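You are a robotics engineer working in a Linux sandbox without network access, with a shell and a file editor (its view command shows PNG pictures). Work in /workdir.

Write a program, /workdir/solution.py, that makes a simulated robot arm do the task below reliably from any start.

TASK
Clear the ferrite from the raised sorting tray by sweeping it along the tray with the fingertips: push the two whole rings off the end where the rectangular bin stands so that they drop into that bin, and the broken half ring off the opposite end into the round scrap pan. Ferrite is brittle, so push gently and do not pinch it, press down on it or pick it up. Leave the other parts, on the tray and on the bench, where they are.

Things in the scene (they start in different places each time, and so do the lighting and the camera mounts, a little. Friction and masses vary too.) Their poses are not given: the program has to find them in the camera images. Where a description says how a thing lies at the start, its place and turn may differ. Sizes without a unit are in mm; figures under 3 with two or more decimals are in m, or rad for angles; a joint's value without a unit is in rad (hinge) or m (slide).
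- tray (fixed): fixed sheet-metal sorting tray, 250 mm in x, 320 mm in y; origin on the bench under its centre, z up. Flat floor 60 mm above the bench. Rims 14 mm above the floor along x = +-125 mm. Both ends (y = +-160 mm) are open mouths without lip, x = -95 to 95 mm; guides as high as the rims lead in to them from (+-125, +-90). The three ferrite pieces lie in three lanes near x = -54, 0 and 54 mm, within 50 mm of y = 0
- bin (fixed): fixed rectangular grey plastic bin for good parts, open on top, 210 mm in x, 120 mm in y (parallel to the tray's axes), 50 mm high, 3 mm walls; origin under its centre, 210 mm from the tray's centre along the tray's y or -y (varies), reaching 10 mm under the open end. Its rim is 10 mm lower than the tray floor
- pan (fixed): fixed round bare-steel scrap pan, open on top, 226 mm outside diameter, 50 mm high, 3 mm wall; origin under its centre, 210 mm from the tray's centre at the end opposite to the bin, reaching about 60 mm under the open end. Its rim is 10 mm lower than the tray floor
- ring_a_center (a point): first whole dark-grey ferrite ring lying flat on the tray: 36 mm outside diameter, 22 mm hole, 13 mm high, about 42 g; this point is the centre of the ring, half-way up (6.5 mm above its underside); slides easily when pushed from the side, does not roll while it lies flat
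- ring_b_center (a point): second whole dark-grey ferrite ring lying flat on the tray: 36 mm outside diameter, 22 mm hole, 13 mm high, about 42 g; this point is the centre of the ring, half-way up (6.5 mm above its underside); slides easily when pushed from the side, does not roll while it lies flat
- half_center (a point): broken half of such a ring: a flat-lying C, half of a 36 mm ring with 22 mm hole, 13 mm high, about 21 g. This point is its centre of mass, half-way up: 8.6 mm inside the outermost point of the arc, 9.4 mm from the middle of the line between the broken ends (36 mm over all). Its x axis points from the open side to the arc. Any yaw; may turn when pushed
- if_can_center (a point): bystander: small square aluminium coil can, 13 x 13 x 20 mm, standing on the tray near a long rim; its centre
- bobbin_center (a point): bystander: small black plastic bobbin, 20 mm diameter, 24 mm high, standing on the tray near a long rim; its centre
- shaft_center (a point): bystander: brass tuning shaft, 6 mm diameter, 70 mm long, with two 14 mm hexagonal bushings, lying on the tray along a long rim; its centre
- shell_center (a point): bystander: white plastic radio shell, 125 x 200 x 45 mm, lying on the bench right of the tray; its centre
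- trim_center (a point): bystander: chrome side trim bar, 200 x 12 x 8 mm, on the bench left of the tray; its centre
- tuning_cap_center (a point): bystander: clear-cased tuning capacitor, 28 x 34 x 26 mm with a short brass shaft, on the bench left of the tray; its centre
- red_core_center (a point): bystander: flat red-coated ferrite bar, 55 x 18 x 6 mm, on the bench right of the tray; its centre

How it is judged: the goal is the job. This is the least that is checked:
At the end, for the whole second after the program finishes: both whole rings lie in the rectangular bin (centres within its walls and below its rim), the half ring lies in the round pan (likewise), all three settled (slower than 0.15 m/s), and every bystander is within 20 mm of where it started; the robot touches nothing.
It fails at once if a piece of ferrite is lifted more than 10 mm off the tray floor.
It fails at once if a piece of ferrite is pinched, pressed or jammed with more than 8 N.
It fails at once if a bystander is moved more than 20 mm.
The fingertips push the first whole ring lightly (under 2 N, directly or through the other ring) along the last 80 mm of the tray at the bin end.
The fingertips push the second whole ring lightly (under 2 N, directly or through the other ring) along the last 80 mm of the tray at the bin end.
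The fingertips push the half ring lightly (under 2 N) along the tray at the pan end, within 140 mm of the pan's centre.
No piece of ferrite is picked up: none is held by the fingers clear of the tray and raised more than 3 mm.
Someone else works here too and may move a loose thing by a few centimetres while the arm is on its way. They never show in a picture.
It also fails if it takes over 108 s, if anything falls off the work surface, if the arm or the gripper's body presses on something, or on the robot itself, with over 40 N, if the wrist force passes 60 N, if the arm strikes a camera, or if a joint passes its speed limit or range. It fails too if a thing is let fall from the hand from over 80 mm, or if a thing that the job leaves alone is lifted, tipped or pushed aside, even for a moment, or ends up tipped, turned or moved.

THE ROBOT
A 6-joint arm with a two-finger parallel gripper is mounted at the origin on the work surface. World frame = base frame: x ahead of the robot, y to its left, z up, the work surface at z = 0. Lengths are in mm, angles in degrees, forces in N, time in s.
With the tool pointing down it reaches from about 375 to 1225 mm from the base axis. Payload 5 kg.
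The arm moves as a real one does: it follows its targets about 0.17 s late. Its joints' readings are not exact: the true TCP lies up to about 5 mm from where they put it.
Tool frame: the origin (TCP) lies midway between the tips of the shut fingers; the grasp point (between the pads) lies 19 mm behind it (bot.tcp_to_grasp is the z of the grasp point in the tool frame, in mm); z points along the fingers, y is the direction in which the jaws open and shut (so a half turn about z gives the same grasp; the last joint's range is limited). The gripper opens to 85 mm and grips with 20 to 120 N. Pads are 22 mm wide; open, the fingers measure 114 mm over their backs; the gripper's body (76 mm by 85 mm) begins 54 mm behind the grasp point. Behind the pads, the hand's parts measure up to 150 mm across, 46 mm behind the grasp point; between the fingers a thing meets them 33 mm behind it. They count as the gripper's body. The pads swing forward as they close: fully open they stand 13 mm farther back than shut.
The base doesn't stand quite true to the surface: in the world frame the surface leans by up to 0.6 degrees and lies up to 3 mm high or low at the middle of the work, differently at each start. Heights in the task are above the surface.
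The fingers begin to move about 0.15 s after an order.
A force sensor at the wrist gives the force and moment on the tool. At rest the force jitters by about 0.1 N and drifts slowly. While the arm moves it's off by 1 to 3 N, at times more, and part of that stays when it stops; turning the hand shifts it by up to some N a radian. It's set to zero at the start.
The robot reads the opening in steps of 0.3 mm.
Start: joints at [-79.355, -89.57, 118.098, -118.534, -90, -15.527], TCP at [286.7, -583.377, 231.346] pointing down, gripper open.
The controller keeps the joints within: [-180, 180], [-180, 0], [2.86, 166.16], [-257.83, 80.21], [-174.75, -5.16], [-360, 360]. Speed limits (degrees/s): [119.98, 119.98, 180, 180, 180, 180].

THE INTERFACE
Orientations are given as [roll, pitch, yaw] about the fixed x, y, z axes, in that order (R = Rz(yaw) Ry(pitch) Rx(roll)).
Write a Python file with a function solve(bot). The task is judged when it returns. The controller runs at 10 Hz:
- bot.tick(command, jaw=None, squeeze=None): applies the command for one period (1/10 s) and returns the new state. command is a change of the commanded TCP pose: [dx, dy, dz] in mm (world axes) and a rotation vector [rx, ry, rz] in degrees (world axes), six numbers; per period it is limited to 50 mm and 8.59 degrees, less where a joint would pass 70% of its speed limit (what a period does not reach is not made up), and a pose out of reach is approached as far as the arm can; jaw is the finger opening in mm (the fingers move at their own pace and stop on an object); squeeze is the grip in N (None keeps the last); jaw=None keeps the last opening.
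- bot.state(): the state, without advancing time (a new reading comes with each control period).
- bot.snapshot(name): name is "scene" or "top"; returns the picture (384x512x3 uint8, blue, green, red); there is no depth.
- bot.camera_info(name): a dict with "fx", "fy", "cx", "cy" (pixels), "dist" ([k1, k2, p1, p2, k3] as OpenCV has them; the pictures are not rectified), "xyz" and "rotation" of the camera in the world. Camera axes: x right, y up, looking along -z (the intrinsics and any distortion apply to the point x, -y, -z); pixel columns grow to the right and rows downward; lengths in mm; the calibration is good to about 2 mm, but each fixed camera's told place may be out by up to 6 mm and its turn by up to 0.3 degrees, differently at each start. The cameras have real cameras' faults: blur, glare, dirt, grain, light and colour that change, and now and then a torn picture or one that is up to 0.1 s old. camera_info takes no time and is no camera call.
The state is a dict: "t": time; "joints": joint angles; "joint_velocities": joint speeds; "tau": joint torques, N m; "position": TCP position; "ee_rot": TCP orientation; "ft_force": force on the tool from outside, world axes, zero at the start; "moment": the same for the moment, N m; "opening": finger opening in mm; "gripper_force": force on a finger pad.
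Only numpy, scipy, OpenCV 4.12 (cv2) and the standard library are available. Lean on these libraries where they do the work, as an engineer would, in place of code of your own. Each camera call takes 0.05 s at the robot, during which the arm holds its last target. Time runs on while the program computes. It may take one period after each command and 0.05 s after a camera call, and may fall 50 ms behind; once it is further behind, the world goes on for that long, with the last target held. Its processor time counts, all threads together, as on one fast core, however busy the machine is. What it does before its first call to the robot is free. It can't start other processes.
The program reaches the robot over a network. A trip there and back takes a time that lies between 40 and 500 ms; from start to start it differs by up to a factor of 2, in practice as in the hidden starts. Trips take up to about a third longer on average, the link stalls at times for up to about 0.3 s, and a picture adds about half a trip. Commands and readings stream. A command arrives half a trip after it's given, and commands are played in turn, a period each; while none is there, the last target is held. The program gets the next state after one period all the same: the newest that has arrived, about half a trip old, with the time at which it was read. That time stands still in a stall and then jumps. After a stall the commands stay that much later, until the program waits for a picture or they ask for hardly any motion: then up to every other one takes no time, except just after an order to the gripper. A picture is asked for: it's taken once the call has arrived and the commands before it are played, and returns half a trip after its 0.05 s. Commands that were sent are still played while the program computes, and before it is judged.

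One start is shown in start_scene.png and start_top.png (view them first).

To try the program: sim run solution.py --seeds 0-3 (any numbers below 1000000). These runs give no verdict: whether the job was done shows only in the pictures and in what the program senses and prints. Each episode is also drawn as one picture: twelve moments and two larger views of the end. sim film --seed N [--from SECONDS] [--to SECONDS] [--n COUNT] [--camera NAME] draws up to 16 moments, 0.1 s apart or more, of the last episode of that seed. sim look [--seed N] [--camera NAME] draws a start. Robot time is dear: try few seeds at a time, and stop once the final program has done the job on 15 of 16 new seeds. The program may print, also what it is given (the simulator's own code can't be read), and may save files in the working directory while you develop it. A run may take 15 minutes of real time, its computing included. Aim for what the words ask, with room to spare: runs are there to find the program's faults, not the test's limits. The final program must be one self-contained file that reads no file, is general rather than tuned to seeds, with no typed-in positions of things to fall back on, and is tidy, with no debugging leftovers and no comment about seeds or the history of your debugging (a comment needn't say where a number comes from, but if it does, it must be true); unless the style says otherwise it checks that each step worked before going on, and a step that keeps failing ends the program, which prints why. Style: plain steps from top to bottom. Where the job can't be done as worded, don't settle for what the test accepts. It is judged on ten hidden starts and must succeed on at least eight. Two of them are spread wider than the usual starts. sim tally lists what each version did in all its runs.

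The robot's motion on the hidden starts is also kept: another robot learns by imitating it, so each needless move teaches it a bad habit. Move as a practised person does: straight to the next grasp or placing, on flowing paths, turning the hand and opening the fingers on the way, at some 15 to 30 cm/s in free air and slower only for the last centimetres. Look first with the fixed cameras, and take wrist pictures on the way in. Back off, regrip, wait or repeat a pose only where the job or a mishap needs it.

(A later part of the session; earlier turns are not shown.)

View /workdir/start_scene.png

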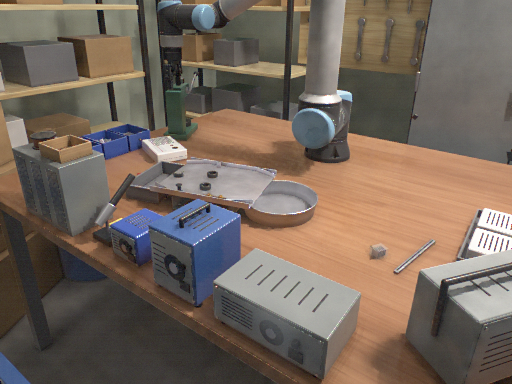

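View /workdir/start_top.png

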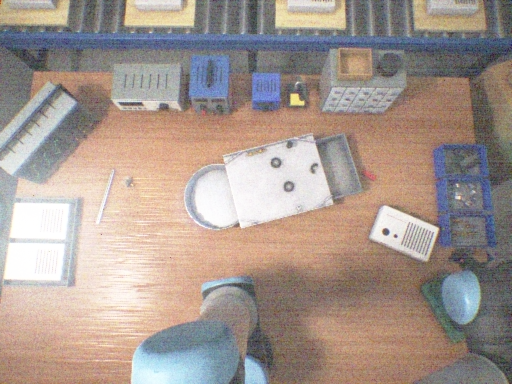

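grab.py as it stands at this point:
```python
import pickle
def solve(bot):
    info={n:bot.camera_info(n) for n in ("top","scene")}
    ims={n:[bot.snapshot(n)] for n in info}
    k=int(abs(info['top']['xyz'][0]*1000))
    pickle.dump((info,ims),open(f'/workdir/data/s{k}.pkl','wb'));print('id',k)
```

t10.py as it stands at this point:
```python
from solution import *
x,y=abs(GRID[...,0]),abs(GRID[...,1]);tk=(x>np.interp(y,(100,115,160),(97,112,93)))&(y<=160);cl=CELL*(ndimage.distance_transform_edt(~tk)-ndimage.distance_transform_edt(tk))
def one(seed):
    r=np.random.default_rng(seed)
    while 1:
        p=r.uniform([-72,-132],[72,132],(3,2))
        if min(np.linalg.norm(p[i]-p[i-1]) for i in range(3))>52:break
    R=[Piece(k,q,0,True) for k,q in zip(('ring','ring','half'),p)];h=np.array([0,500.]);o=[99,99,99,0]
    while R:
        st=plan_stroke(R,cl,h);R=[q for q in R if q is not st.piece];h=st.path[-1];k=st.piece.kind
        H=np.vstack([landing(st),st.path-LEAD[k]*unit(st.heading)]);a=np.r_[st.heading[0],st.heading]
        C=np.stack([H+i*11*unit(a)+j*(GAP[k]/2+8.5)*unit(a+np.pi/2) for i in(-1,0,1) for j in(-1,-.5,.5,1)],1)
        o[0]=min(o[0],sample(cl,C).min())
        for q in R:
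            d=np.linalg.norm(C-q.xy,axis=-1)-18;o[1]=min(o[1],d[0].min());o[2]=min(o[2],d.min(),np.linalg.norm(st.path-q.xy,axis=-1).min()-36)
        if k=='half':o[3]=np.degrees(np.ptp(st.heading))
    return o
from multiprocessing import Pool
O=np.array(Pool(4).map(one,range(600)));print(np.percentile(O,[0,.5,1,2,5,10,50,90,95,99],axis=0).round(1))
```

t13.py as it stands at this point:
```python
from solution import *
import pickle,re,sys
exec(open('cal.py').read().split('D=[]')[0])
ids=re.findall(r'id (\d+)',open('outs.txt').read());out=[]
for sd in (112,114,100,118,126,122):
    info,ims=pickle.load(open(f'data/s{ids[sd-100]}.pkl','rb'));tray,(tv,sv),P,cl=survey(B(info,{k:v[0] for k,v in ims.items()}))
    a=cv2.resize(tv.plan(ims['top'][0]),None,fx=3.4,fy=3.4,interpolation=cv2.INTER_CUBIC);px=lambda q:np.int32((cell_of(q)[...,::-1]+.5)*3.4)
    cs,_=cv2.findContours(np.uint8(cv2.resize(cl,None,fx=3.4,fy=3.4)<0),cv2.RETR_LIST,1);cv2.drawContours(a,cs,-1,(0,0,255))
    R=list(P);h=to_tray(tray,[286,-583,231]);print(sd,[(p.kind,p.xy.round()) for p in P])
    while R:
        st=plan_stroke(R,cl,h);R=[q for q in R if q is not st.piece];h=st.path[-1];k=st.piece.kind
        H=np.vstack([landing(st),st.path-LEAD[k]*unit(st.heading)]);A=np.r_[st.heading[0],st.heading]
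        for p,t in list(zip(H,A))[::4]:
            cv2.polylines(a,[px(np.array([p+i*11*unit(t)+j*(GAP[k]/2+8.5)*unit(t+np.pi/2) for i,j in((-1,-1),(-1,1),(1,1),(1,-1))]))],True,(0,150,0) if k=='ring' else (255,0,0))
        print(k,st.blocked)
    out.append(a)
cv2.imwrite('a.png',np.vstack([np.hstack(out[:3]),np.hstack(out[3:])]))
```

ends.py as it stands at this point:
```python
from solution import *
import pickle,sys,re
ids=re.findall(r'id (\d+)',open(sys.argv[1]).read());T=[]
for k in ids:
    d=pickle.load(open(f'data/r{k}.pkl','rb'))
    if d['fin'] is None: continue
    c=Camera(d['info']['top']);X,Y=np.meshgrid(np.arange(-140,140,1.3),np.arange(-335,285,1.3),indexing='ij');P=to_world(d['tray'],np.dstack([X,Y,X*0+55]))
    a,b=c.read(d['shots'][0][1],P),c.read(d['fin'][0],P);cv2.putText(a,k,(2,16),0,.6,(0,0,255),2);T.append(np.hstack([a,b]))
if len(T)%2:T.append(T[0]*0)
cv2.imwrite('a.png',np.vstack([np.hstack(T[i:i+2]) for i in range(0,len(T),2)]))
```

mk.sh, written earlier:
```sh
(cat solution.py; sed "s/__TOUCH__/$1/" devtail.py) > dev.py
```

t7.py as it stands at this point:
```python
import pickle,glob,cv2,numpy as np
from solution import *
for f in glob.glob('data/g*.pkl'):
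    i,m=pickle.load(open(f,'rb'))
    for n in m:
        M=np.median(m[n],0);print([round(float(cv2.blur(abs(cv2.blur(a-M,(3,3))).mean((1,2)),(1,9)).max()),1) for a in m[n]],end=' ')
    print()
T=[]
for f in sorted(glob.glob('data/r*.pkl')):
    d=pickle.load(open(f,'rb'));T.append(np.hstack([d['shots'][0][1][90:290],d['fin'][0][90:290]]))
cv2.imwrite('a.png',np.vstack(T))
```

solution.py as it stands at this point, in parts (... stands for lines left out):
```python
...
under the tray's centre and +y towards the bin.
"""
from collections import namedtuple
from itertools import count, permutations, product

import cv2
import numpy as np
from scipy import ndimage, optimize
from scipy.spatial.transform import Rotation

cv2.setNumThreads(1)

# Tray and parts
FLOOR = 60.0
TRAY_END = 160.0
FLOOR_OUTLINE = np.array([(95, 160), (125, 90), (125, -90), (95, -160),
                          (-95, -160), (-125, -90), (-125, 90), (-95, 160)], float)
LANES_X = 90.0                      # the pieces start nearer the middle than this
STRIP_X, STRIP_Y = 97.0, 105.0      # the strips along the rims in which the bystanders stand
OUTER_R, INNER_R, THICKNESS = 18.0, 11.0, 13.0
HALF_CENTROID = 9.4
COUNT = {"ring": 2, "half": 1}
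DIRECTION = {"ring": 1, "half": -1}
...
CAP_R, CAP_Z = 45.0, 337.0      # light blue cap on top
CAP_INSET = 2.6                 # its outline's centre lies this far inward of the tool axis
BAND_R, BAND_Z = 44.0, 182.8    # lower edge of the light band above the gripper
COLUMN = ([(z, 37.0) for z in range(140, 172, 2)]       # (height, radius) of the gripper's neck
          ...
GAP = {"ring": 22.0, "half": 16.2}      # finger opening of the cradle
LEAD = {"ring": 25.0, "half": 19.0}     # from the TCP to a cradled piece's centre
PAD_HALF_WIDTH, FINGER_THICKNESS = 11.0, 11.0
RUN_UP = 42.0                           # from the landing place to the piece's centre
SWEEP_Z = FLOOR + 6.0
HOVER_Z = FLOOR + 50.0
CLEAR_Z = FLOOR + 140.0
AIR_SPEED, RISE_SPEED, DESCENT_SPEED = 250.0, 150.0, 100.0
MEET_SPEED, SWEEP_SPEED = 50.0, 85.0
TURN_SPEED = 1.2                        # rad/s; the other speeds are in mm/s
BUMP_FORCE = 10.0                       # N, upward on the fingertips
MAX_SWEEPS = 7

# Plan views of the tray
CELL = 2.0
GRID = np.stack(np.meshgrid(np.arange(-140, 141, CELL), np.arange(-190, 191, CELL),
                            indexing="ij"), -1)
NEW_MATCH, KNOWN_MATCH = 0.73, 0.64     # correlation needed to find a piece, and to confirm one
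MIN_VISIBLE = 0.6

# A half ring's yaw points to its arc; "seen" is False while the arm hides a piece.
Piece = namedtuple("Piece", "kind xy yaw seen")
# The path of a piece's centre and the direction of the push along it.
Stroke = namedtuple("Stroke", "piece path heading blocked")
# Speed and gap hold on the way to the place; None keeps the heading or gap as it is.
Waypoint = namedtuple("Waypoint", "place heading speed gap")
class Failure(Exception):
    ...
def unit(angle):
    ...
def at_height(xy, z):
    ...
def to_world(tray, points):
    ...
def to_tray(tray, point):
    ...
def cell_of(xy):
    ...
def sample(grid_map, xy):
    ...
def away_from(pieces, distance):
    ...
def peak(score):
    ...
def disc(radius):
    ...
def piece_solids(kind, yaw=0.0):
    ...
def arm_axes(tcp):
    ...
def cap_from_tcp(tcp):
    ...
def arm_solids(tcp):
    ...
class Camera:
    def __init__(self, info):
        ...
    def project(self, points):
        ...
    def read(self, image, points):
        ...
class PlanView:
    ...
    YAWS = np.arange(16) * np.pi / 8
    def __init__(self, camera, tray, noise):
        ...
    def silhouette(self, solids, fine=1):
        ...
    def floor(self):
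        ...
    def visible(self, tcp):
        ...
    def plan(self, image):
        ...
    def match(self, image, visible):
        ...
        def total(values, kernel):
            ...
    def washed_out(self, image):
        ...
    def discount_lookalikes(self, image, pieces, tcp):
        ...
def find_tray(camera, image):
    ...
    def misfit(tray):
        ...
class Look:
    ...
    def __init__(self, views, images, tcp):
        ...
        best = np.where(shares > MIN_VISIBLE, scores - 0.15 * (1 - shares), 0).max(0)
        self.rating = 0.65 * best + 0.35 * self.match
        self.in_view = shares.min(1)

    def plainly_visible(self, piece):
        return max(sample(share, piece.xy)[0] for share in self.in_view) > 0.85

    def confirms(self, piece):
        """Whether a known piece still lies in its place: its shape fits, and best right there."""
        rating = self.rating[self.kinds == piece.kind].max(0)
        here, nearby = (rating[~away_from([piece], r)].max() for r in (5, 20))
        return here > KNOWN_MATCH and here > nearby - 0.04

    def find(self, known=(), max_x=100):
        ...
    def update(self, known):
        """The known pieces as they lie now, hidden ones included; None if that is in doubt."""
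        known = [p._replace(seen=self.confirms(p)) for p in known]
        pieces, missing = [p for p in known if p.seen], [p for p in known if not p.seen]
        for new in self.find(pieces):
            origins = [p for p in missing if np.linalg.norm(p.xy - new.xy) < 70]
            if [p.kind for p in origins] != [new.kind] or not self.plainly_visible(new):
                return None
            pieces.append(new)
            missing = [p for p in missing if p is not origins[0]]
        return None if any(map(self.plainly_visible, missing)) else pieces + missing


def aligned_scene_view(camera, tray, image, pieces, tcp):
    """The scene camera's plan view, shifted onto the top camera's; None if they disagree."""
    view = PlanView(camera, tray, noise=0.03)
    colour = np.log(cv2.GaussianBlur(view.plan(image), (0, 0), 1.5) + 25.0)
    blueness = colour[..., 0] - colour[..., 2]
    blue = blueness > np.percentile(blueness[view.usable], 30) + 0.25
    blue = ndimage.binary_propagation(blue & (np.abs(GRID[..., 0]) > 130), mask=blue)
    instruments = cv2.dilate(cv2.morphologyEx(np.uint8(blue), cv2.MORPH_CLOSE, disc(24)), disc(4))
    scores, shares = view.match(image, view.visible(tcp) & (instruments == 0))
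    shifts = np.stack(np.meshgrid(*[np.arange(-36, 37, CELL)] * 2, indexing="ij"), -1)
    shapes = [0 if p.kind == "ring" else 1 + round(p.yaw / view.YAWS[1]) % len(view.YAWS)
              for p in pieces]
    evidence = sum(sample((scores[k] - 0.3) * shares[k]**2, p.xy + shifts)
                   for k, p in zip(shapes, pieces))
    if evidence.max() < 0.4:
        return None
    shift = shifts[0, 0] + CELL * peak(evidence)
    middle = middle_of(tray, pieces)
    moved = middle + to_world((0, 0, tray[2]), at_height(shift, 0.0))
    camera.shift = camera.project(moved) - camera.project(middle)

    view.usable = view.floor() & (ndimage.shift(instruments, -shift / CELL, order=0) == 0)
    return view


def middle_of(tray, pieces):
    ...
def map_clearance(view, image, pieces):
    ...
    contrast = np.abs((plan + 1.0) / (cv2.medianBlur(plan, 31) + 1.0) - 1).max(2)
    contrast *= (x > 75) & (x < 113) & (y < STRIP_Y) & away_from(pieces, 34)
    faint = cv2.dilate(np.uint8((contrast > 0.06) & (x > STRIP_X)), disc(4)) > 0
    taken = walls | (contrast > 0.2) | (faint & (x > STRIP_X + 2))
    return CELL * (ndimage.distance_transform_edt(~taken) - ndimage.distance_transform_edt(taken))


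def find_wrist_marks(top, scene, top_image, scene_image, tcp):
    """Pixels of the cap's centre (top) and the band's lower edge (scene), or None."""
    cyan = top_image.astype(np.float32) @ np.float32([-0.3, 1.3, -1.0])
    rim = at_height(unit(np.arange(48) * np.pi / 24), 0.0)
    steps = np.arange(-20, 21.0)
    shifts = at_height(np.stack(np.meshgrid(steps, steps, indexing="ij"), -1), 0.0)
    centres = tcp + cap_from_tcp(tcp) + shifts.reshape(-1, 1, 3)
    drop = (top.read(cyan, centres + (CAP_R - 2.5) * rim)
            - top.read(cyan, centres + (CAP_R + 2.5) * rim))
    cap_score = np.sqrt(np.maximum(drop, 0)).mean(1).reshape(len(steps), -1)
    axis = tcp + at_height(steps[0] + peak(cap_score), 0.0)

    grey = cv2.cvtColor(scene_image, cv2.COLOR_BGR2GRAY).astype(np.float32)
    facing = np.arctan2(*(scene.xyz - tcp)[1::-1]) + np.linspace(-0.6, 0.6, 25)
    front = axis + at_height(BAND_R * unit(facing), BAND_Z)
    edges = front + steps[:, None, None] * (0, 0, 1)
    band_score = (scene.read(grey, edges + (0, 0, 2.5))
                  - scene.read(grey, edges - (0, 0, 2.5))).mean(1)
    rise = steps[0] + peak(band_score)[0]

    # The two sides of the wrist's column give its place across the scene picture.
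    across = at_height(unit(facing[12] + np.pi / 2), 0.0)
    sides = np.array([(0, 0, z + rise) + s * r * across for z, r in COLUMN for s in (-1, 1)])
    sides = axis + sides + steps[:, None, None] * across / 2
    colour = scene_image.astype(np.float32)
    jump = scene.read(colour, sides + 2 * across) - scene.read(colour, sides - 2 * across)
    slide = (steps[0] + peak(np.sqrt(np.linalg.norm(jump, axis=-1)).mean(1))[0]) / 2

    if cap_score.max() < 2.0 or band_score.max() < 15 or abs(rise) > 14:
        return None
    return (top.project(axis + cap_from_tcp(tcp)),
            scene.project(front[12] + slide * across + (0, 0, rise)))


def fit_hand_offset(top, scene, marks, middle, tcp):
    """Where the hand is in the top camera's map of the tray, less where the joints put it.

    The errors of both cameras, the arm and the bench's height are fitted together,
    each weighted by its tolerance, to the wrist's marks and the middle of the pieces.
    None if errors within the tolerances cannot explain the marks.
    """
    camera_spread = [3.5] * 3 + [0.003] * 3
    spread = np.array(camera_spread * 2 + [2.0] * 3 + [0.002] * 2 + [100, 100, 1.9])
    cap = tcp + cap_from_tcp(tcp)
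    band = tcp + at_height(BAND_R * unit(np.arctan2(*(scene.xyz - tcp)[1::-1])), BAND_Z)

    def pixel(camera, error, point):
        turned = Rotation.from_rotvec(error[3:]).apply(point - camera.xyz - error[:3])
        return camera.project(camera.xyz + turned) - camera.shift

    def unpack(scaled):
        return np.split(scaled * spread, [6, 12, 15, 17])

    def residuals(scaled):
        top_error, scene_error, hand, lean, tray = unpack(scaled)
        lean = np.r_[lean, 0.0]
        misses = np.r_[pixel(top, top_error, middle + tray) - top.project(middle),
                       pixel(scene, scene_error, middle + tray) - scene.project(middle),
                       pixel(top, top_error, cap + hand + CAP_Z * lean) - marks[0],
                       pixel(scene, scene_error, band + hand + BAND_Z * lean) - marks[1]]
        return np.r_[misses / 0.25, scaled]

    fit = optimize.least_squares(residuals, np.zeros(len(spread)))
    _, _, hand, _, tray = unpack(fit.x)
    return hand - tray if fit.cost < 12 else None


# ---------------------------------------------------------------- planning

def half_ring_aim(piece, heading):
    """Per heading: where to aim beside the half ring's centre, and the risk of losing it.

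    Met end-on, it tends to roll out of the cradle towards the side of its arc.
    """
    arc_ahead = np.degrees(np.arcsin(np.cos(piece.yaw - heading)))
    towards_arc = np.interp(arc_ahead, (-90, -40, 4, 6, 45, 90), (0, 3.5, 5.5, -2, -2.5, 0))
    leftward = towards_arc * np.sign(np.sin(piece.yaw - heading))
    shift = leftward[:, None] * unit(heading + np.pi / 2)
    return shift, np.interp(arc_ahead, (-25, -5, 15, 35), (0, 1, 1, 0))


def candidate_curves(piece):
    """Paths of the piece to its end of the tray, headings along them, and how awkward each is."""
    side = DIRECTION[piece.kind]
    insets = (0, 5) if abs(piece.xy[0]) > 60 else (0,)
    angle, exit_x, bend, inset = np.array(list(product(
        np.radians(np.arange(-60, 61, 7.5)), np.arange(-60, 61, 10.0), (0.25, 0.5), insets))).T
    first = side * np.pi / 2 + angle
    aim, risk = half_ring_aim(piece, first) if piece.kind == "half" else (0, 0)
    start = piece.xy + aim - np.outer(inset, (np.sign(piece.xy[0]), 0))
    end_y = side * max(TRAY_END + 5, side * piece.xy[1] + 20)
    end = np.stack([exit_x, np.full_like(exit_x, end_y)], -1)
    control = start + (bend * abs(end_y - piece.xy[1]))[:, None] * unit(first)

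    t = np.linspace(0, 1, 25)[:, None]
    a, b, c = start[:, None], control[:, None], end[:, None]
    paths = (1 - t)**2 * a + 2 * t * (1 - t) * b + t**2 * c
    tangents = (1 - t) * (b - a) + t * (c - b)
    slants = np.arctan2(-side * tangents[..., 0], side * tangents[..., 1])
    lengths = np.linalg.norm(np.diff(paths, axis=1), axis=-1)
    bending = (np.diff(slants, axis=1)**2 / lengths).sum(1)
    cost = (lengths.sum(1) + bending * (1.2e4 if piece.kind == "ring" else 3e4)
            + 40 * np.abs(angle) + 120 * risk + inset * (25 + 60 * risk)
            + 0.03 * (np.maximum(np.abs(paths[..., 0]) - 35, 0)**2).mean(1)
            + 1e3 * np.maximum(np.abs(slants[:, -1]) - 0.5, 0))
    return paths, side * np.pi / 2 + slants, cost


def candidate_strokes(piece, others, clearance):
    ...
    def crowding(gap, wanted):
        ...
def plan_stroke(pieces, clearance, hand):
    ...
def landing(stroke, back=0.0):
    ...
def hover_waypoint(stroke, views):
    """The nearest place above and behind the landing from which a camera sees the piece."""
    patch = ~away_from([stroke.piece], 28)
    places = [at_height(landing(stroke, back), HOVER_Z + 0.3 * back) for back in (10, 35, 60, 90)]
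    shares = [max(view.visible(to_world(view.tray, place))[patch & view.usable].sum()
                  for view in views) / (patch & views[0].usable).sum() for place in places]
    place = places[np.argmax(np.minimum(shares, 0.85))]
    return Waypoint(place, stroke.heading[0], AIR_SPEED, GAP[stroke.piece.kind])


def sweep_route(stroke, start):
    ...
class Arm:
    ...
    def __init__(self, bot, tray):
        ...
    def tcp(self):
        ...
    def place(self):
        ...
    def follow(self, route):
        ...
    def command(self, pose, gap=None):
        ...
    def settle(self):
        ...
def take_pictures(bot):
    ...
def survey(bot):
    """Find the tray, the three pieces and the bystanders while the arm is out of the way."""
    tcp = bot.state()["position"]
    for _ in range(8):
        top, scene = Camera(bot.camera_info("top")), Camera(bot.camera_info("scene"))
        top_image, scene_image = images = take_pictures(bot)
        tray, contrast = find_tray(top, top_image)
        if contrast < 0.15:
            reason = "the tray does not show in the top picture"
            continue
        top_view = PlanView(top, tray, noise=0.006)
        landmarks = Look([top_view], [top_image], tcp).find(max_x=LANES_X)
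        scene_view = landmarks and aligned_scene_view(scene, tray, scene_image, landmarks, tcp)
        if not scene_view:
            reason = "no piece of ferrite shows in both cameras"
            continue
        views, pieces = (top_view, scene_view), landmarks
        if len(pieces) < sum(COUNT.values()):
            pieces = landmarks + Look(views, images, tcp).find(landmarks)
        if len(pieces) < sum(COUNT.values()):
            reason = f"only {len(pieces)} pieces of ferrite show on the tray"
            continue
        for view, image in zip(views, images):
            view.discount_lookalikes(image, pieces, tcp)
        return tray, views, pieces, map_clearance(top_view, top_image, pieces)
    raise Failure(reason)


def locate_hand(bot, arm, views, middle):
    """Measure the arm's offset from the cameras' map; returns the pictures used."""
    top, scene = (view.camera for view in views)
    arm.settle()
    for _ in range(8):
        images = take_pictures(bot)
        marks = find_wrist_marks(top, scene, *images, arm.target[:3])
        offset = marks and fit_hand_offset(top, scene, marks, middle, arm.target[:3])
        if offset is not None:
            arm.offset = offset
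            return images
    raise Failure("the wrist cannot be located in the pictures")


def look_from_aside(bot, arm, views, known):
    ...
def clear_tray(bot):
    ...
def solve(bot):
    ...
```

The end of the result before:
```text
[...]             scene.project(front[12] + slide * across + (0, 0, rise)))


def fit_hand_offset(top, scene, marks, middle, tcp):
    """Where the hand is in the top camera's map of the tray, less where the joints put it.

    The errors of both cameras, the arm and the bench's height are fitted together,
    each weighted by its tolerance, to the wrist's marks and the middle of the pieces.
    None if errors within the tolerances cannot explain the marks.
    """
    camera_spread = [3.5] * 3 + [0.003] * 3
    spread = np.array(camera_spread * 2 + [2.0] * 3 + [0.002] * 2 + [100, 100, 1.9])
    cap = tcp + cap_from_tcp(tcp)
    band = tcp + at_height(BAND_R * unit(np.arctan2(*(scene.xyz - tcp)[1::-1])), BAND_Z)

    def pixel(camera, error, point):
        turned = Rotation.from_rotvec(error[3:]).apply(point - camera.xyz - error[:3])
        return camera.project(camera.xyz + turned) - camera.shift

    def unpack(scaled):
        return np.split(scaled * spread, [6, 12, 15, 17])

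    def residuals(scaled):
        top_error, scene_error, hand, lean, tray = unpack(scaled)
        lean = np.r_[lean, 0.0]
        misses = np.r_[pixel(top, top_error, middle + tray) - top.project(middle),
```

```bash
cd /workdir; sim run solution.py --seeds 200-207 > f1.txt; sim run solution.py --seeds 208-215 > f2.txt; cat f1.txt f2.txt | grep -v drawn | sed 's/peaks.*{/{/'; sim film --seed 200 --from 0 --to 60 --n 2 --camera top; sim look --seed 200 --camera top
```

```text
seed 200: ran (22.67 s, 1.15 s of it while the program computed)
  {'wrist_N': 1.28, 'joint_speed': 0.23}
  printed:
    The tray is clear.
seed 201: ran (23.9 s, 1.13 s of it while the program computed)
  {'wrist_N': 1.31, 'joint_speed': 0.25}
  printed:
    The tray is clear.
seed 202: ran (26.59 s, 1.12 s of it while the program computed)
  {'wrist_N': 1.22, 'joint_speed': 0.3}
  printed:
    The tray is clear.
seed 203: ran (12.45 s, 2.3 s of it while the program computed)
  {'wrist_N': 0.05, 'joint_speed': 0.0}
  printed:
    Stopped: no piece of ferrite shows in both cameras.
seed 204: ran (27.57 s, 0.97 s of it while the program computed)
  {'wrist_N': 1.29, 'joint_speed': 0.36}
  printed:
    The tray is clear.
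seed 205: ran (26.72 s, 1.01 s of it while the program computed)
  {'wrist_N': 1.49, 'joint_speed': 0.34}
  printed:
    The tray is clear.
seed 206: ran (25.3 s, 1.02 s of it while the program computed)
  {'wrist_N': 1.26, 'joint_speed': 0.27}
  printed:
    The tray is clear.
seed 207: ran (29.62 s, 0.99 s of it while the program computed)
  {'wrist_N': 1.44, 'joint_speed': 0.22}
  printed:
    The tray is clear.
8 run
seed 208: ran (29.37 s, 1.07 s of it while the program computed)
  {'wrist_N': 1.18, 'joint_speed': 0.29}
  printed:
    The tray is clear.
seed 209: ran (25.79 s, 1.14 s of it while the program computed)
  {'wrist_N': 1.24, 'joint_speed': 0.27}
  printed:
    The tray is clear.
seed 210: ran (25.82 s, 1.14 s of it while the program computed)
  {'wrist_N': 1.2, 'joint_speed': 0.22}
  printed:
    The tray is clear.
seed 211: ran (28.17 s, 1.23 s of it while the program computed)
  {'wrist_N': 1.53, 'joint_speed': 0.29}
  printed:
    The tray is clear.
seed 212: ran (24.69 s, 1.29 s of it while the program computed)
  {'wrist_N': 1.26, 'joint_speed': 0.46}
  printed:
    Stopped: the next piece cannot be reached without hitting a bystander or a rim.
seed 213: ran (24.78 s, 1.09 s of it while the program computed)
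  {'wrist_N': 1.31, 'joint_speed': 0.28}
  printed:
    The tray is clear.
seed 214: ran (33.1 s, 1.27 s of it while the program computed)
  {'wrist_N': 1.32, 'joint_speed': 0.23}
  printed:
    The tray is clear.
seed 215: ran (27.16 s, 1.34 s of it while the program computed)
  {'wrist_N': 1.25, 'joint_speed': 0.21}
  printed:
    The tray is clear.
8 run
picture: /workdir/pics/part_1_200.png
picture: /workdir/pics/look_1.png
```

```bash
cd /workdir; cat > grab.py <<'E'
import pickle
def solve(bot):
    info={n:bot.camera_info(n) for n in ("top","scene")}
    ims={n:[bot.snapshot(n) for i in range(4)] for n in info}
    pickle.dump((info,ims),open('/workdir/data/x203.pkl','wb'))
E
sim run grab.py --seeds 203 >/dev/null; sh mk.sh False; sim run dev.py --seeds 212 | tee out5.txt
cat > t15.py <<'E'
from solution import *
import pickle,re
info,ims=pickle.load(open('data/x203.pkl','rb'));top,sc=Camera(info['top']),Camera(info['scene']);tcp=np.array([286.7,-583.4,231.3])
for im in ims['top']:
    tray,c=find_tray(top,im);tv=PlanView(top,tray,.006);L=Look([tv],[im],tcp);print(tray,c,L.find(max_x=90),L.rating.max())
sv=PlanView(sc,tray,.03);print(Look([sv],ims['scene'][:1],tcp).find())
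up=lambda a:cv2.resize(a,(512,384))
r1=np.hstack([ims['top'][0],ims['scene'][0],up(tv.plan(im)),up(sv.plan(ims['scene'][0]))])
d=pickle.load(open('data/r%s.pkl'%re.findall(r'id (\d+)',open('out5.txt').read())[0],'rb'));tv=PlanView(Camera(d['info']['top']),d['tray'],.01);sv=PlanView(Camera(d['info']['scene']),d['tray'],.01)
r2=np.hstack([up(tv.plan(d['shots'][0][1])),up(sv.plan(d['shots'][1][1])),up(tv.plan(d['fin'][0])),up(sv.plan(d['fin'][1]))])
cv2.imwrite('a.png',np.vstack([r1,r2]))
E
python3 t15.py
```

View /workdir/a.png

```text
seed 212: ran (27.88 s, 1.5 s of it while the program computed)
  peaks (forces smoothed over 0.04 s; joint_speed as a share of its limit): {'wrist_N': 1.27, 'joint_speed': 0.46}
  printed:
    tray [578.28 -79.02   2.88] offset [ 2.3 -4.4 -0.3]
    5.3 half(82,89) ring(-57,-86) ring(-37,-13) -> half(82,89) ring(-57,-86) ring(-37,-13)
       sweep half [75. 89.] [  20. -165.] [ -82. -108.] rel 8
    12.6 ring(-57,-86) ring(-37,-13) -> None
    ASIDE ring(-57,-86) ring(-37,-13) half(92,-31)
       sweep ring [-37. -13.] [-60. 165.] [120.  90.] rel -30
    23.4 ring(-57,-86) half(92,-31) -> ring(-57,-86) half(92,-31)
    Stopped: the next piece cannot be reached without hitting a bystander or a rim.
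    id 324836 t 23.4167
seed 212 drawn, picture: /workdir/pics/film_81_212.png
1 run
[ 4.80241841e+02 -2.22800339e+01 -1.62545222e-01] 0.4798332154750824 [Piece(kind='half', xy=array([-10.10957617, -68.0308475 ]), yaw=np.float64(5.847940451983865), seen=True), Piece(kind='ring', xy=array([-33.07929821,   4.10311174]), yaw=0.0, seen=True), Piece(kind='ring', xy=array([ 60.0545865 , -43.77390295]), yaw=0.0, seen=True)] 0.9240526467561722
[ 4.80241841e+02 -2.22800339e+01 -1.62545222e-01] 0.48004812002182007 [Piece(kind='half', xy=array([-10.10114062, -68.02757349]), yaw=np.float64(5.847088789882426), seen=True), Piece(kind='ring', xy=array([-33.06172911,   4.11963101]), yaw=0.0, seen=True), Piece(kind='ring', xy=array([ 60.02219656, -43.77883249]), yaw=0.0, seen=True)] 0.9228218615055084
[ 4.80241841e+02 -2.22800339e+01 -1.62545222e-01] 0.4797959625720978 [Piece(kind='half', xy=array([-10.11069   , -68.03041139]), yaw=np.float64(5.847638226758558), seen=True), Piece(kind='ring', xy=array([-33.06903808,   4.10531577]), yaw=0.0, seen=True), Piece(kind='ring', xy=array([ 60.04437188, -43.77529771]), yaw=0.0, seen=True)] 0.9240285217761993
[ 4.80241841e+02 -2.22800339e+01 -1.62545222e-01] 0.4802974462509155 [Piece(kind='half', xy=array([-10.09838753, -68.03505127]), yaw=np.float64(5.847832866669488), seen=True), Piece(kind='ring', xy=array([-33.07581786,   4.11583844]), yaw=0.0, seen=True), Piece(kind='ring', xy=array([ 60.01563898, -43.77921542]), yaw=0.0, seen=True)] 0.9234760373830795
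[]
```

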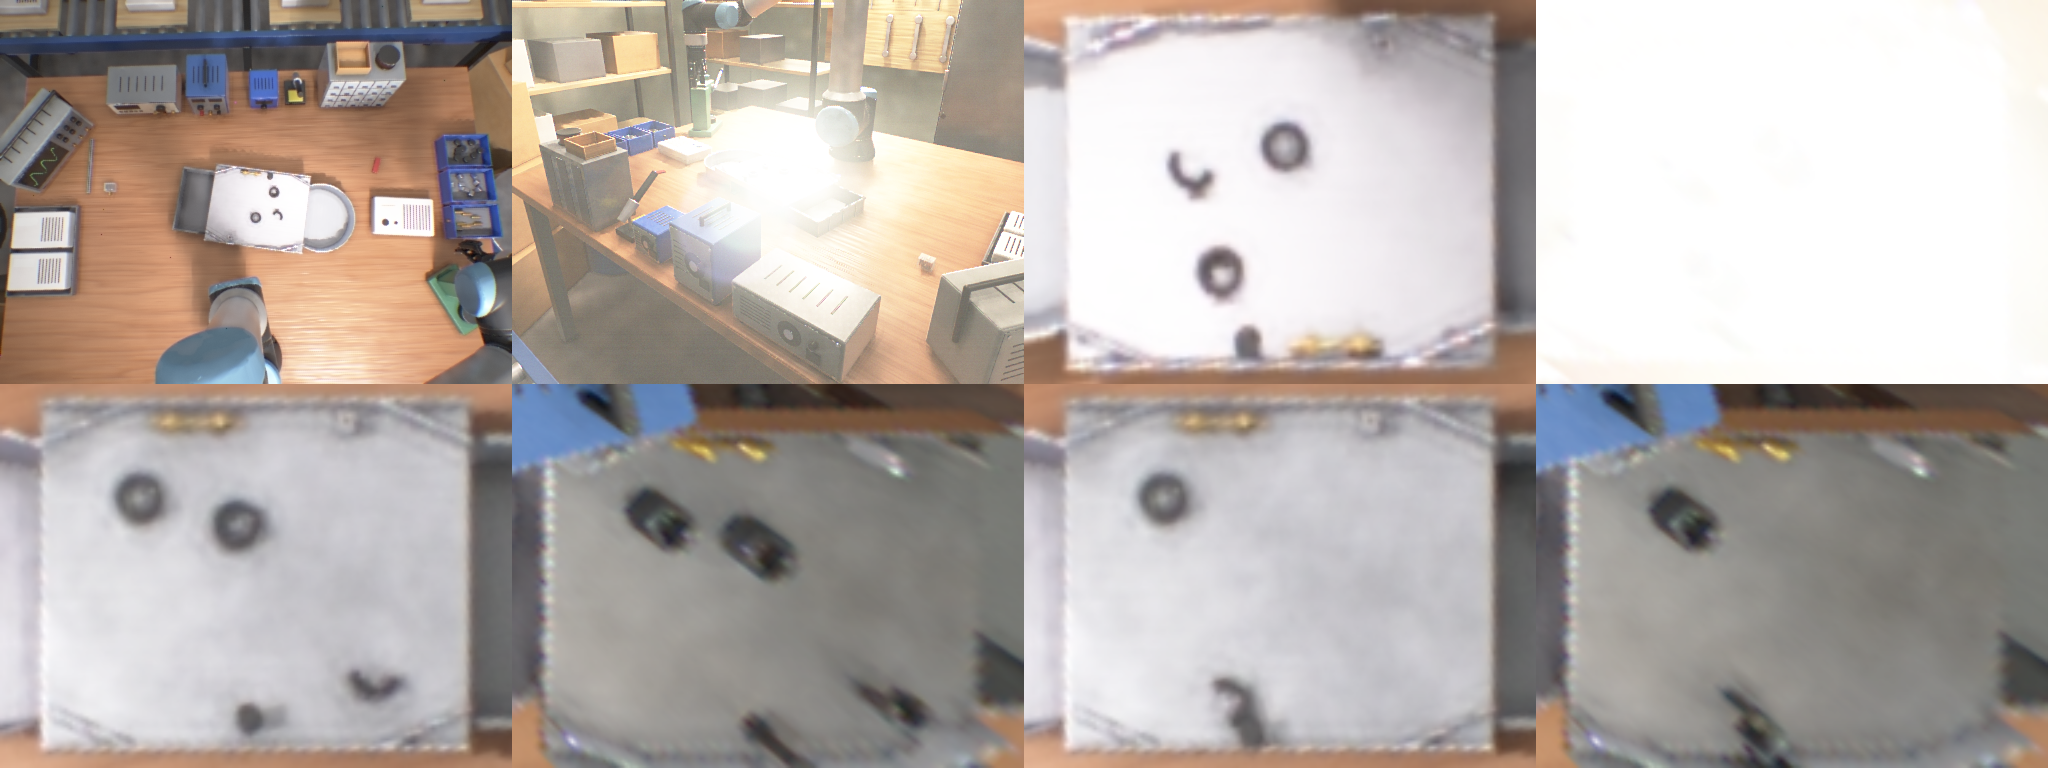

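```bash
cd /workdir; cp solution.py v2.py; cat > edit10.py <<'E'
s=open('v2.py').read()
def rep(a,b):
    global s
    assert a in s,a
    s=s.replace(a,b)
def sub(a,b,new):
    global s
    i=s.index(a);j=s.index(b,i) if b else len(s);s=s[:i]+new+s[j:]
rep("import ndimage, optimize","import ndimage, optimize, special")
sub("def half_ring_aim","    end_y = side",'''def slip_chance(piece, heading, aim):
    """Chance that a piece leaves the cradle when the hand aims this far to its left."""
    def outside(offset, low, high):
        return special.ndtr((low - offset) / AIM_ERROR) + special.ndtr((offset - high) / AIM_ERROR)

    if piece.kind == "ring":
        return outside(aim, -13, 13)
    turns = piece.yaw + np.radians([[-8], [0], [8]]) - heading
    arc_ahead = np.degrees(np.arcsin(np.cos(turns)))
    low, high = (np.interp(arc_ahead, HALF_CAPTURE[0], limits) for limits in HALF_CAPTURE[1:])
    return outside(-aim * np.sign(np.sin(turns)), low, high).mean(0)


def candidate_curves(piece):
    """Paths of the piece to its end of the tray, headings along them, and how awkward each is."""
    side = DIRECTION[piece.kind]
    aims = (-5, 0, 5) if piece.kind == "ring" else (-6, -3, 0, 3, 6)
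    angle, exit_x, bend, aim = np.array(list(product(
        np.radians(np.arange(-60, 61, 7.5)), np.arange(-60, 61, 15.0), (0.25, 0.5), aims))).T
    first = side * np.pi / 2 + angle
    start = piece.xy + aim[:, None] * unit(first + np.pi / 2)
''')
rep("+ 40 * np.abs(angle) + 120 * risk + inset * (25 + 60 * risk)","+ 40 * np.abs(angle) + 3 * np.abs(aim) + 4e3 * slip_chance(piece, first, aim)")
rep("np.linspace(0, 1, 25)[:, None]","np.linspace(0, 1, 21)[:, None]")
rep("MAX_SWEEPS = 7\n",'''MAX_SWEEPS = 7
AIM_ERROR = 2.5
# Met end-on, the half ring readily rolls out of the cradle. For each angle (degrees) by
# which its arc points ahead: how far its centre may lie from the hand's, towards the arc.
HALF_CAPTURE = ((-90, -40, -20, -10, 2, 4, 10, 20, 30, 45, 90),
                (-15, -14, -14, -13, -13, -3, -3, -5, -8, -13, -15),
                (15, 8.5, 5, 3, 0, 7, 7, 7, 9, 14, 15))
''')
# one-camera mode
rep('''    """The scene camera's plan view, shifted onto the top camera's; None if they disagree."""''','''    """The scene camera's plan view, shifted onto the top camera's; unusable if no piece shows."""''')
rep('''    if evidence.max() < 0.4:
        return None
''','''    if evidence.max() < 0.4:
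        view.usable[:] = False
        return view
''')
rep('''        scene_view = landmarks and aligned_scene_view(scene, tray, scene_image, landmarks, tcp)
        if not scene_view:
            reason = "no piece of ferrite shows in both cameras"
            continue
''','''        if not landmarks:
            reason = "no ferrite shows in the top picture"
            continue
        scene_view = aligned_scene_view(scene, tray, scene_image, landmarks, tcp)
        if not scene_view.usable.any():
            if attempt == 0:
                continue
            print("The scene camera is blinded; going by the top camera alone.")
''')
rep("    for _ in range(8):\n        top, scene = Camera","    for attempt in range(8):\n        top, scene = Camera")
sub("def find_wrist_marks","    cyan =",'''def find_cap(top, image, tcp):
    """The TCP as placed, at its told height, by the wrist's cap in the top picture, or None."""
''')
rep("cyan = top_image.","cyan = image.")
sub("    axis = tcp + at_height(steps[0] + peak(cap_score)","    facing =",'''    return tcp + at_height(steps[0] + peak(cap_score), 0.0) if cap_score.max() > 2.0 else None


def find_band(scene, image, axis):
    """Pixel of the band's lower front edge in the scene picture, near a given TCP, or None."""
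    steps = np.arange(-20, 21.0)
    grey = cv2.cvtColor(image, cv2.COLOR_BGR2GRAY).astype(np.float32)
''')
rep("facing = np.arctan2(*(scene.xyz - tcp)[1::-1]) + np","facing = np.arctan2(*(scene.xyz - axis)[1::-1]) + np")
rep('''    rise = steps[0] + peak(band_score)[0]
''','''    rise = steps[0] + peak(band_score)[0]
    if band_score.max() < 15 or abs(rise) > 14:
        return None
''')
rep("colour = scene_image.astype","colour = image.astype")
sub("\n    if cap_score.max() < 2.0 or","    camera_spread =",'''    return scene.project(front[12] + slide * across + (0, 0, rise))


def fit_hand_offset(top, scene, cap_pixel, band_pixel, middle, tcp):
    """Where the hand is in the top camera's map of the tray, less where the joints put it.

    The errors of both cameras, the arm and the bench's height are fitted together,
    each weighted by its tolerance, to the wrist's marks and the middle of the pieces.
    Without a band_pixel the height stays near the told one. None if errors within
    the tolerances cannot explain the marks.
    """
''')
sub("        misses = np.r_[","\n\n    fit = optimize.least",'''        misses = [pixel(top, top_error, middle + tray) - top.project(middle),
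                  pixel(top, top_error, cap + hand + CAP_Z * lean) - cap_pixel]
        if band_pixel is not None:
            misses += [pixel(scene, scene_error, middle + tray) - scene.project(middle),
                       pixel(scene, scene_error, band + hand + BAND_Z * lean) - band_pixel]
        return np.r_[np.ravel(misses) / 0.25, scaled]''')
sub("    arm.settle()\n    for _ in range(8)","        if offset is not None",'''    tcp = arm.target[:3]
    arm.settle()
    for attempt in range(8):
        images = take_pictures(bot)
        axis = find_cap(top, images[0], tcp)
        if axis is None:
            continue
        use_scene = views[1].usable.any() and attempt < 3
        band = find_band(scene, images[1], axis) if use_scene else None
        if use_scene and band is None:
            continue
        offset = fit_hand_offset(top, scene, top.project(axis + cap_from_tcp(tcp)), band, middle, tcp)
''')
rep("        offset = fit_hand_offset(top, scene, top.project(axis + cap_from_tcp(tcp)), band, middle, tcp)\n","        cap = top.project(axis + cap_from_tcp(tcp))\n        offset = fit_hand_offset(top, scene, cap, band, middle, tcp)\n")
sub("    patch = ~away_from([stroke","    return Waypoint(place, stroke.heading[0], AIR",'''    tray = views[0].tray
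    patch = ~away_from([stroke.piece], 28) & views[0].usable
    to_base = to_world((0, 0, -tray[2]), (-1, 0, 0))
    most, place = -1.0, None
    for back, inward in ((10, 0), (35, 0), (60, 0), (35, 50), (90, 0), (60, 80), (130, 0)):
        spot = at_height(landing(stroke, back), HOVER_Z + 0.2 * back) + inward * to_base
        share = max(view.visible(to_world(tray, spot))[patch].mean() for view in views)
        if share > most + 0.05:
            most, place = share, spot
        if most > 0.85:
            break
''')
open('solution.py','w').write(s)
E
python3 edit10.py; python3 t8.py | grep -c FAIL; python3 t10.py; python3 t13.py | tr '\n' ' '; cp a.png c.png; sh mk.sh False; (for s in 203 212 107 ; do sim run dev.py --seeds $s; done) | tee out6.txt; python3 ends.py out6.txt
```

View /workdir/a.png

```text
0
[[-2.8  7.9 -5.9  0. ]
 [ 0.  11.2  5.   0.1]
 [ 4.1 11.8  6.4  0.2]
 [ 6.2 12.6  7.6  0.3]
 [ 8.2 14.  10.3  0.5]
 [10.3 16.1 12.2  1. ]
 [15.6 37.7 18.4  5.8]
 [27.  73.3 44.9 27. ]
 [31.  91.4 58.9 32.9]
 [38.7 99.  73.5 45.1]]
112 [('half', array([ 83., -73.])), ('ring', array([ 21., 105.])), ('ring', array([-10., -54.]))] ring False half False ring False 114 [('ring', array([ -19., -106.])), ('ring', array([26.,  5.])), ('half', array([  69., -112.]))] ring False half False ring False 100 [('half', array([-33., -74.])), ('ring', array([55., 32.])), ('ring', array([-67.,  62.]))] half False ring False ring False 118 [('half', array([-65., -94.])), ('ring', array([12., 10.])), ('ring', array([ -7., -53.]))] ring False half False ring False 126 [('ring', array([ 60., 115.])), ('half', array([-79.,  -5.])), ('ring', array([-42., -63.]))] ring False ring False half False 122 [('ring', array([-70., -93.])), ('ring', array([-51., -13.])), ('half', array([53., 41.]))] ring False half False ring False seed 203: ran (31.5 s, 1.71 s of it while the program computed)
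  peaks (forces smoothed over 0.04 s; joint_speed as a share of its limit): {'wrist_N': 1.26, 'joint_speed': 0.39}
  printed:
    The scene camera is blinded; going by the top camera alone.
    tray [ 4.8024e+02 -2.2280e+01 -1.6000e-01] offset [-2.3  4.2 -0.1]
    7.5 half(-10,-68) ring(-33,4) ring(60,-44) -> ring(-33,4) ring(60,-44) half(-10,-68)?
       sweep ring [-33.   4.] [ 30. 165.] [60. 76.] rel 30
    14.0 ring(60,-44) half(-10,-68) -> ring(60,-44) half(-10,-68)
       sweep half [-10. -68.] [  15. -165.] [-75. -76.] rel 40
    19.4 ring(60,-44) -> ring(60,-44)
       sweep ring [ 60. -44.] [ 45. 165.] [90. 95.] rel 0
    26.0  -> 
    The tray is clear.
    id 337630 t 26.0
seed 203 drawn, picture: /workdir/pics/film_82_203.png
1 run
seed 212: ran (30.1 s, 1.48 s of it while the program computed)
  peaks (forces smoothed over 0.04 s; joint_speed as a share of its limit): {'wrist_N': 1.27, 'joint_speed': 0.46}
  printed:
    tray [578.28 -79.02   2.88] offset [ 2.3 -4.2 -0.3]
    5.3 half(82,89) ring(-57,-86) ring(-37,-13) -> half(82,89) ring(-57,-86) ring(-37,-13)
       sweep half [79. 89.] [   0. -165.] [ -90. -113.] rel 1
    12.6 ring(-57,-86) ring(-37,-13) -> ring(-57,-86) ring(-37,-13)
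       sweep ring [-32. -11.] [-60. 165.] [112.  95.] rel -22
    19.6 ring(-57,-86) -> ring(-57,-86)
       sweep ring [-57. -86.] [-30. 165.] [82. 85.] rel 8
    26.5  -> 
    The tray is clear.
    id 324836 t 26.4667
seed 212 drawn, picture: /workdir/pics/film_83_212.png
1 run
seed 107: ran (28.07 s, 1.52 s of it while the program computed)
  peaks (forces smoothed over 0.04 s; joint_speed as a share of its limit): {'wrist_N': 1.9, 'joint_speed': 0.43}
  printed:
    tray [ 5.2438e+02 -6.5190e+01 -1.8000e-01] offset [ 0.1 -7.2  0.2]
    6.1 ring(57,79) half(-68,79) ring(-53,1) -> ring(57,79) half(-68,79) ring(-53,1)
       sweep ring [-49.  -1.] [ 30. 165.] [67. 64.] rel 23
    12.4 ring(57,79) half(-68,79) -> ring(57,79) half(-68,79)
       sweep ring [57. 79.] [ 45. 165.] [98. 98.] rel -8
    17.4 half(-68,79) -> half(-68,79)
       sweep half [-71.  79.] [ -45. -165.] [-90. -78.] rel -16
    24.3  -> 
    The tray is clear.
    id 309424 t 24.2583
seed 107 drawn, picture: /workdir/pics/film_84_107.png
1 run
```

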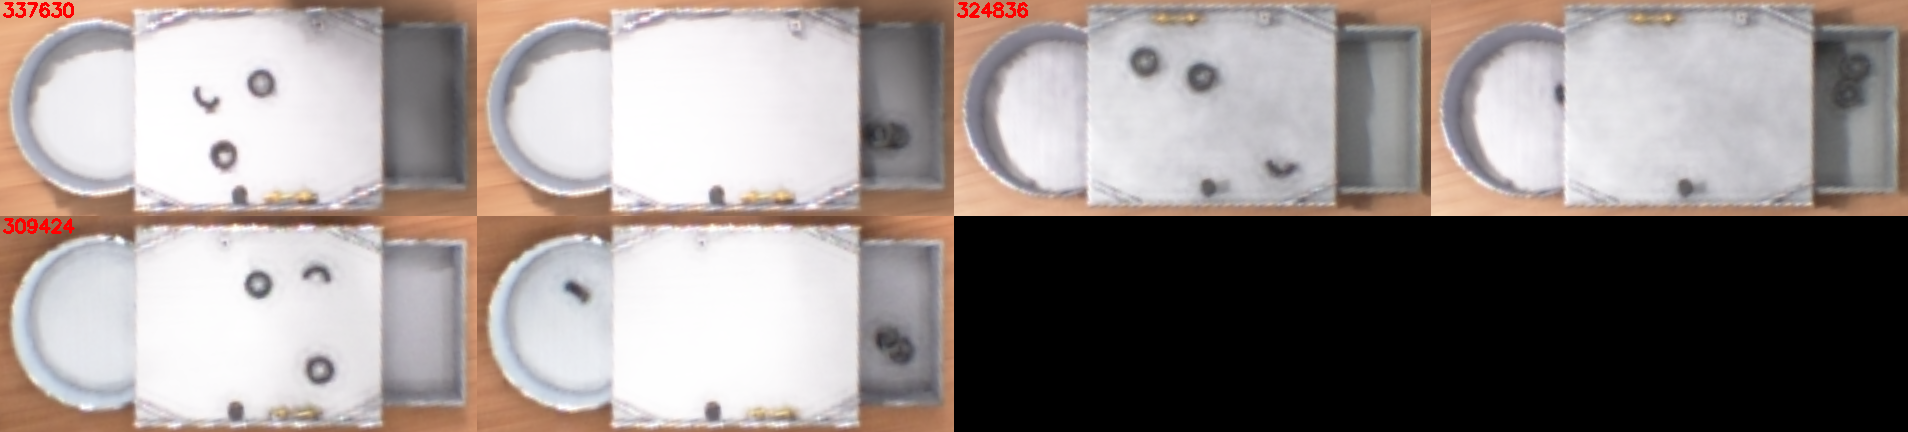

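```bash
cd /workdir; python3 - <<'E'
s=open('solution.py').read()
a='''        known = [p._replace(seen=self.confirms(p)) for p in known]
'''
assert a in s
s=s.replace(a,'''        if not known and self.coverage() < 0.85:
            return None
'''+a).replace('''    def confirms(self''','''    def coverage(self):
        """The share of the lanes in which a piece would show."""
        lanes = np.all(np.abs(GRID) < (75, 140), axis=-1)
        return (self.in_view.max(0)[lanes] > MIN_VISIBLE).mean()

    def confirms(self''')
open('solution.py','w').write(s)
E
cat > t16.py <<'E'
from solution import *
import pickle,glob
exec(open('cal.py').read().split('D=[]')[0])
for f in sorted(glob.glob('data/r*.pkl')):
    d=pickle.load(open(f,'rb'));tray,views,P,cl=survey(B(d['info'],dict(top=d['shots'][0][1],scene=d['shots'][1][1])));im,tcp,_=d['ev'][-1];print(round(Look(views,im,tcp).coverage(),2),end=' ')
E
python3 t16.py; sim film --seed 203 --from 16.6 --to 18.4 --n 9; cp pics/film_82_203.png c.png
```

View /workdir/c.png

```text
1.0 1.0 1.0 0.97 1.0 1.0 1.0 0.99 1.0 0.98 0.99 1.0 1.0 1.0 1.0 1.0 1.0 1.0 The scene camera is blinded; going by the top camera alone.
0.39 1.0 1.0 1.0 1.0 picture: /workdir/pics/part_2_203.png
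```

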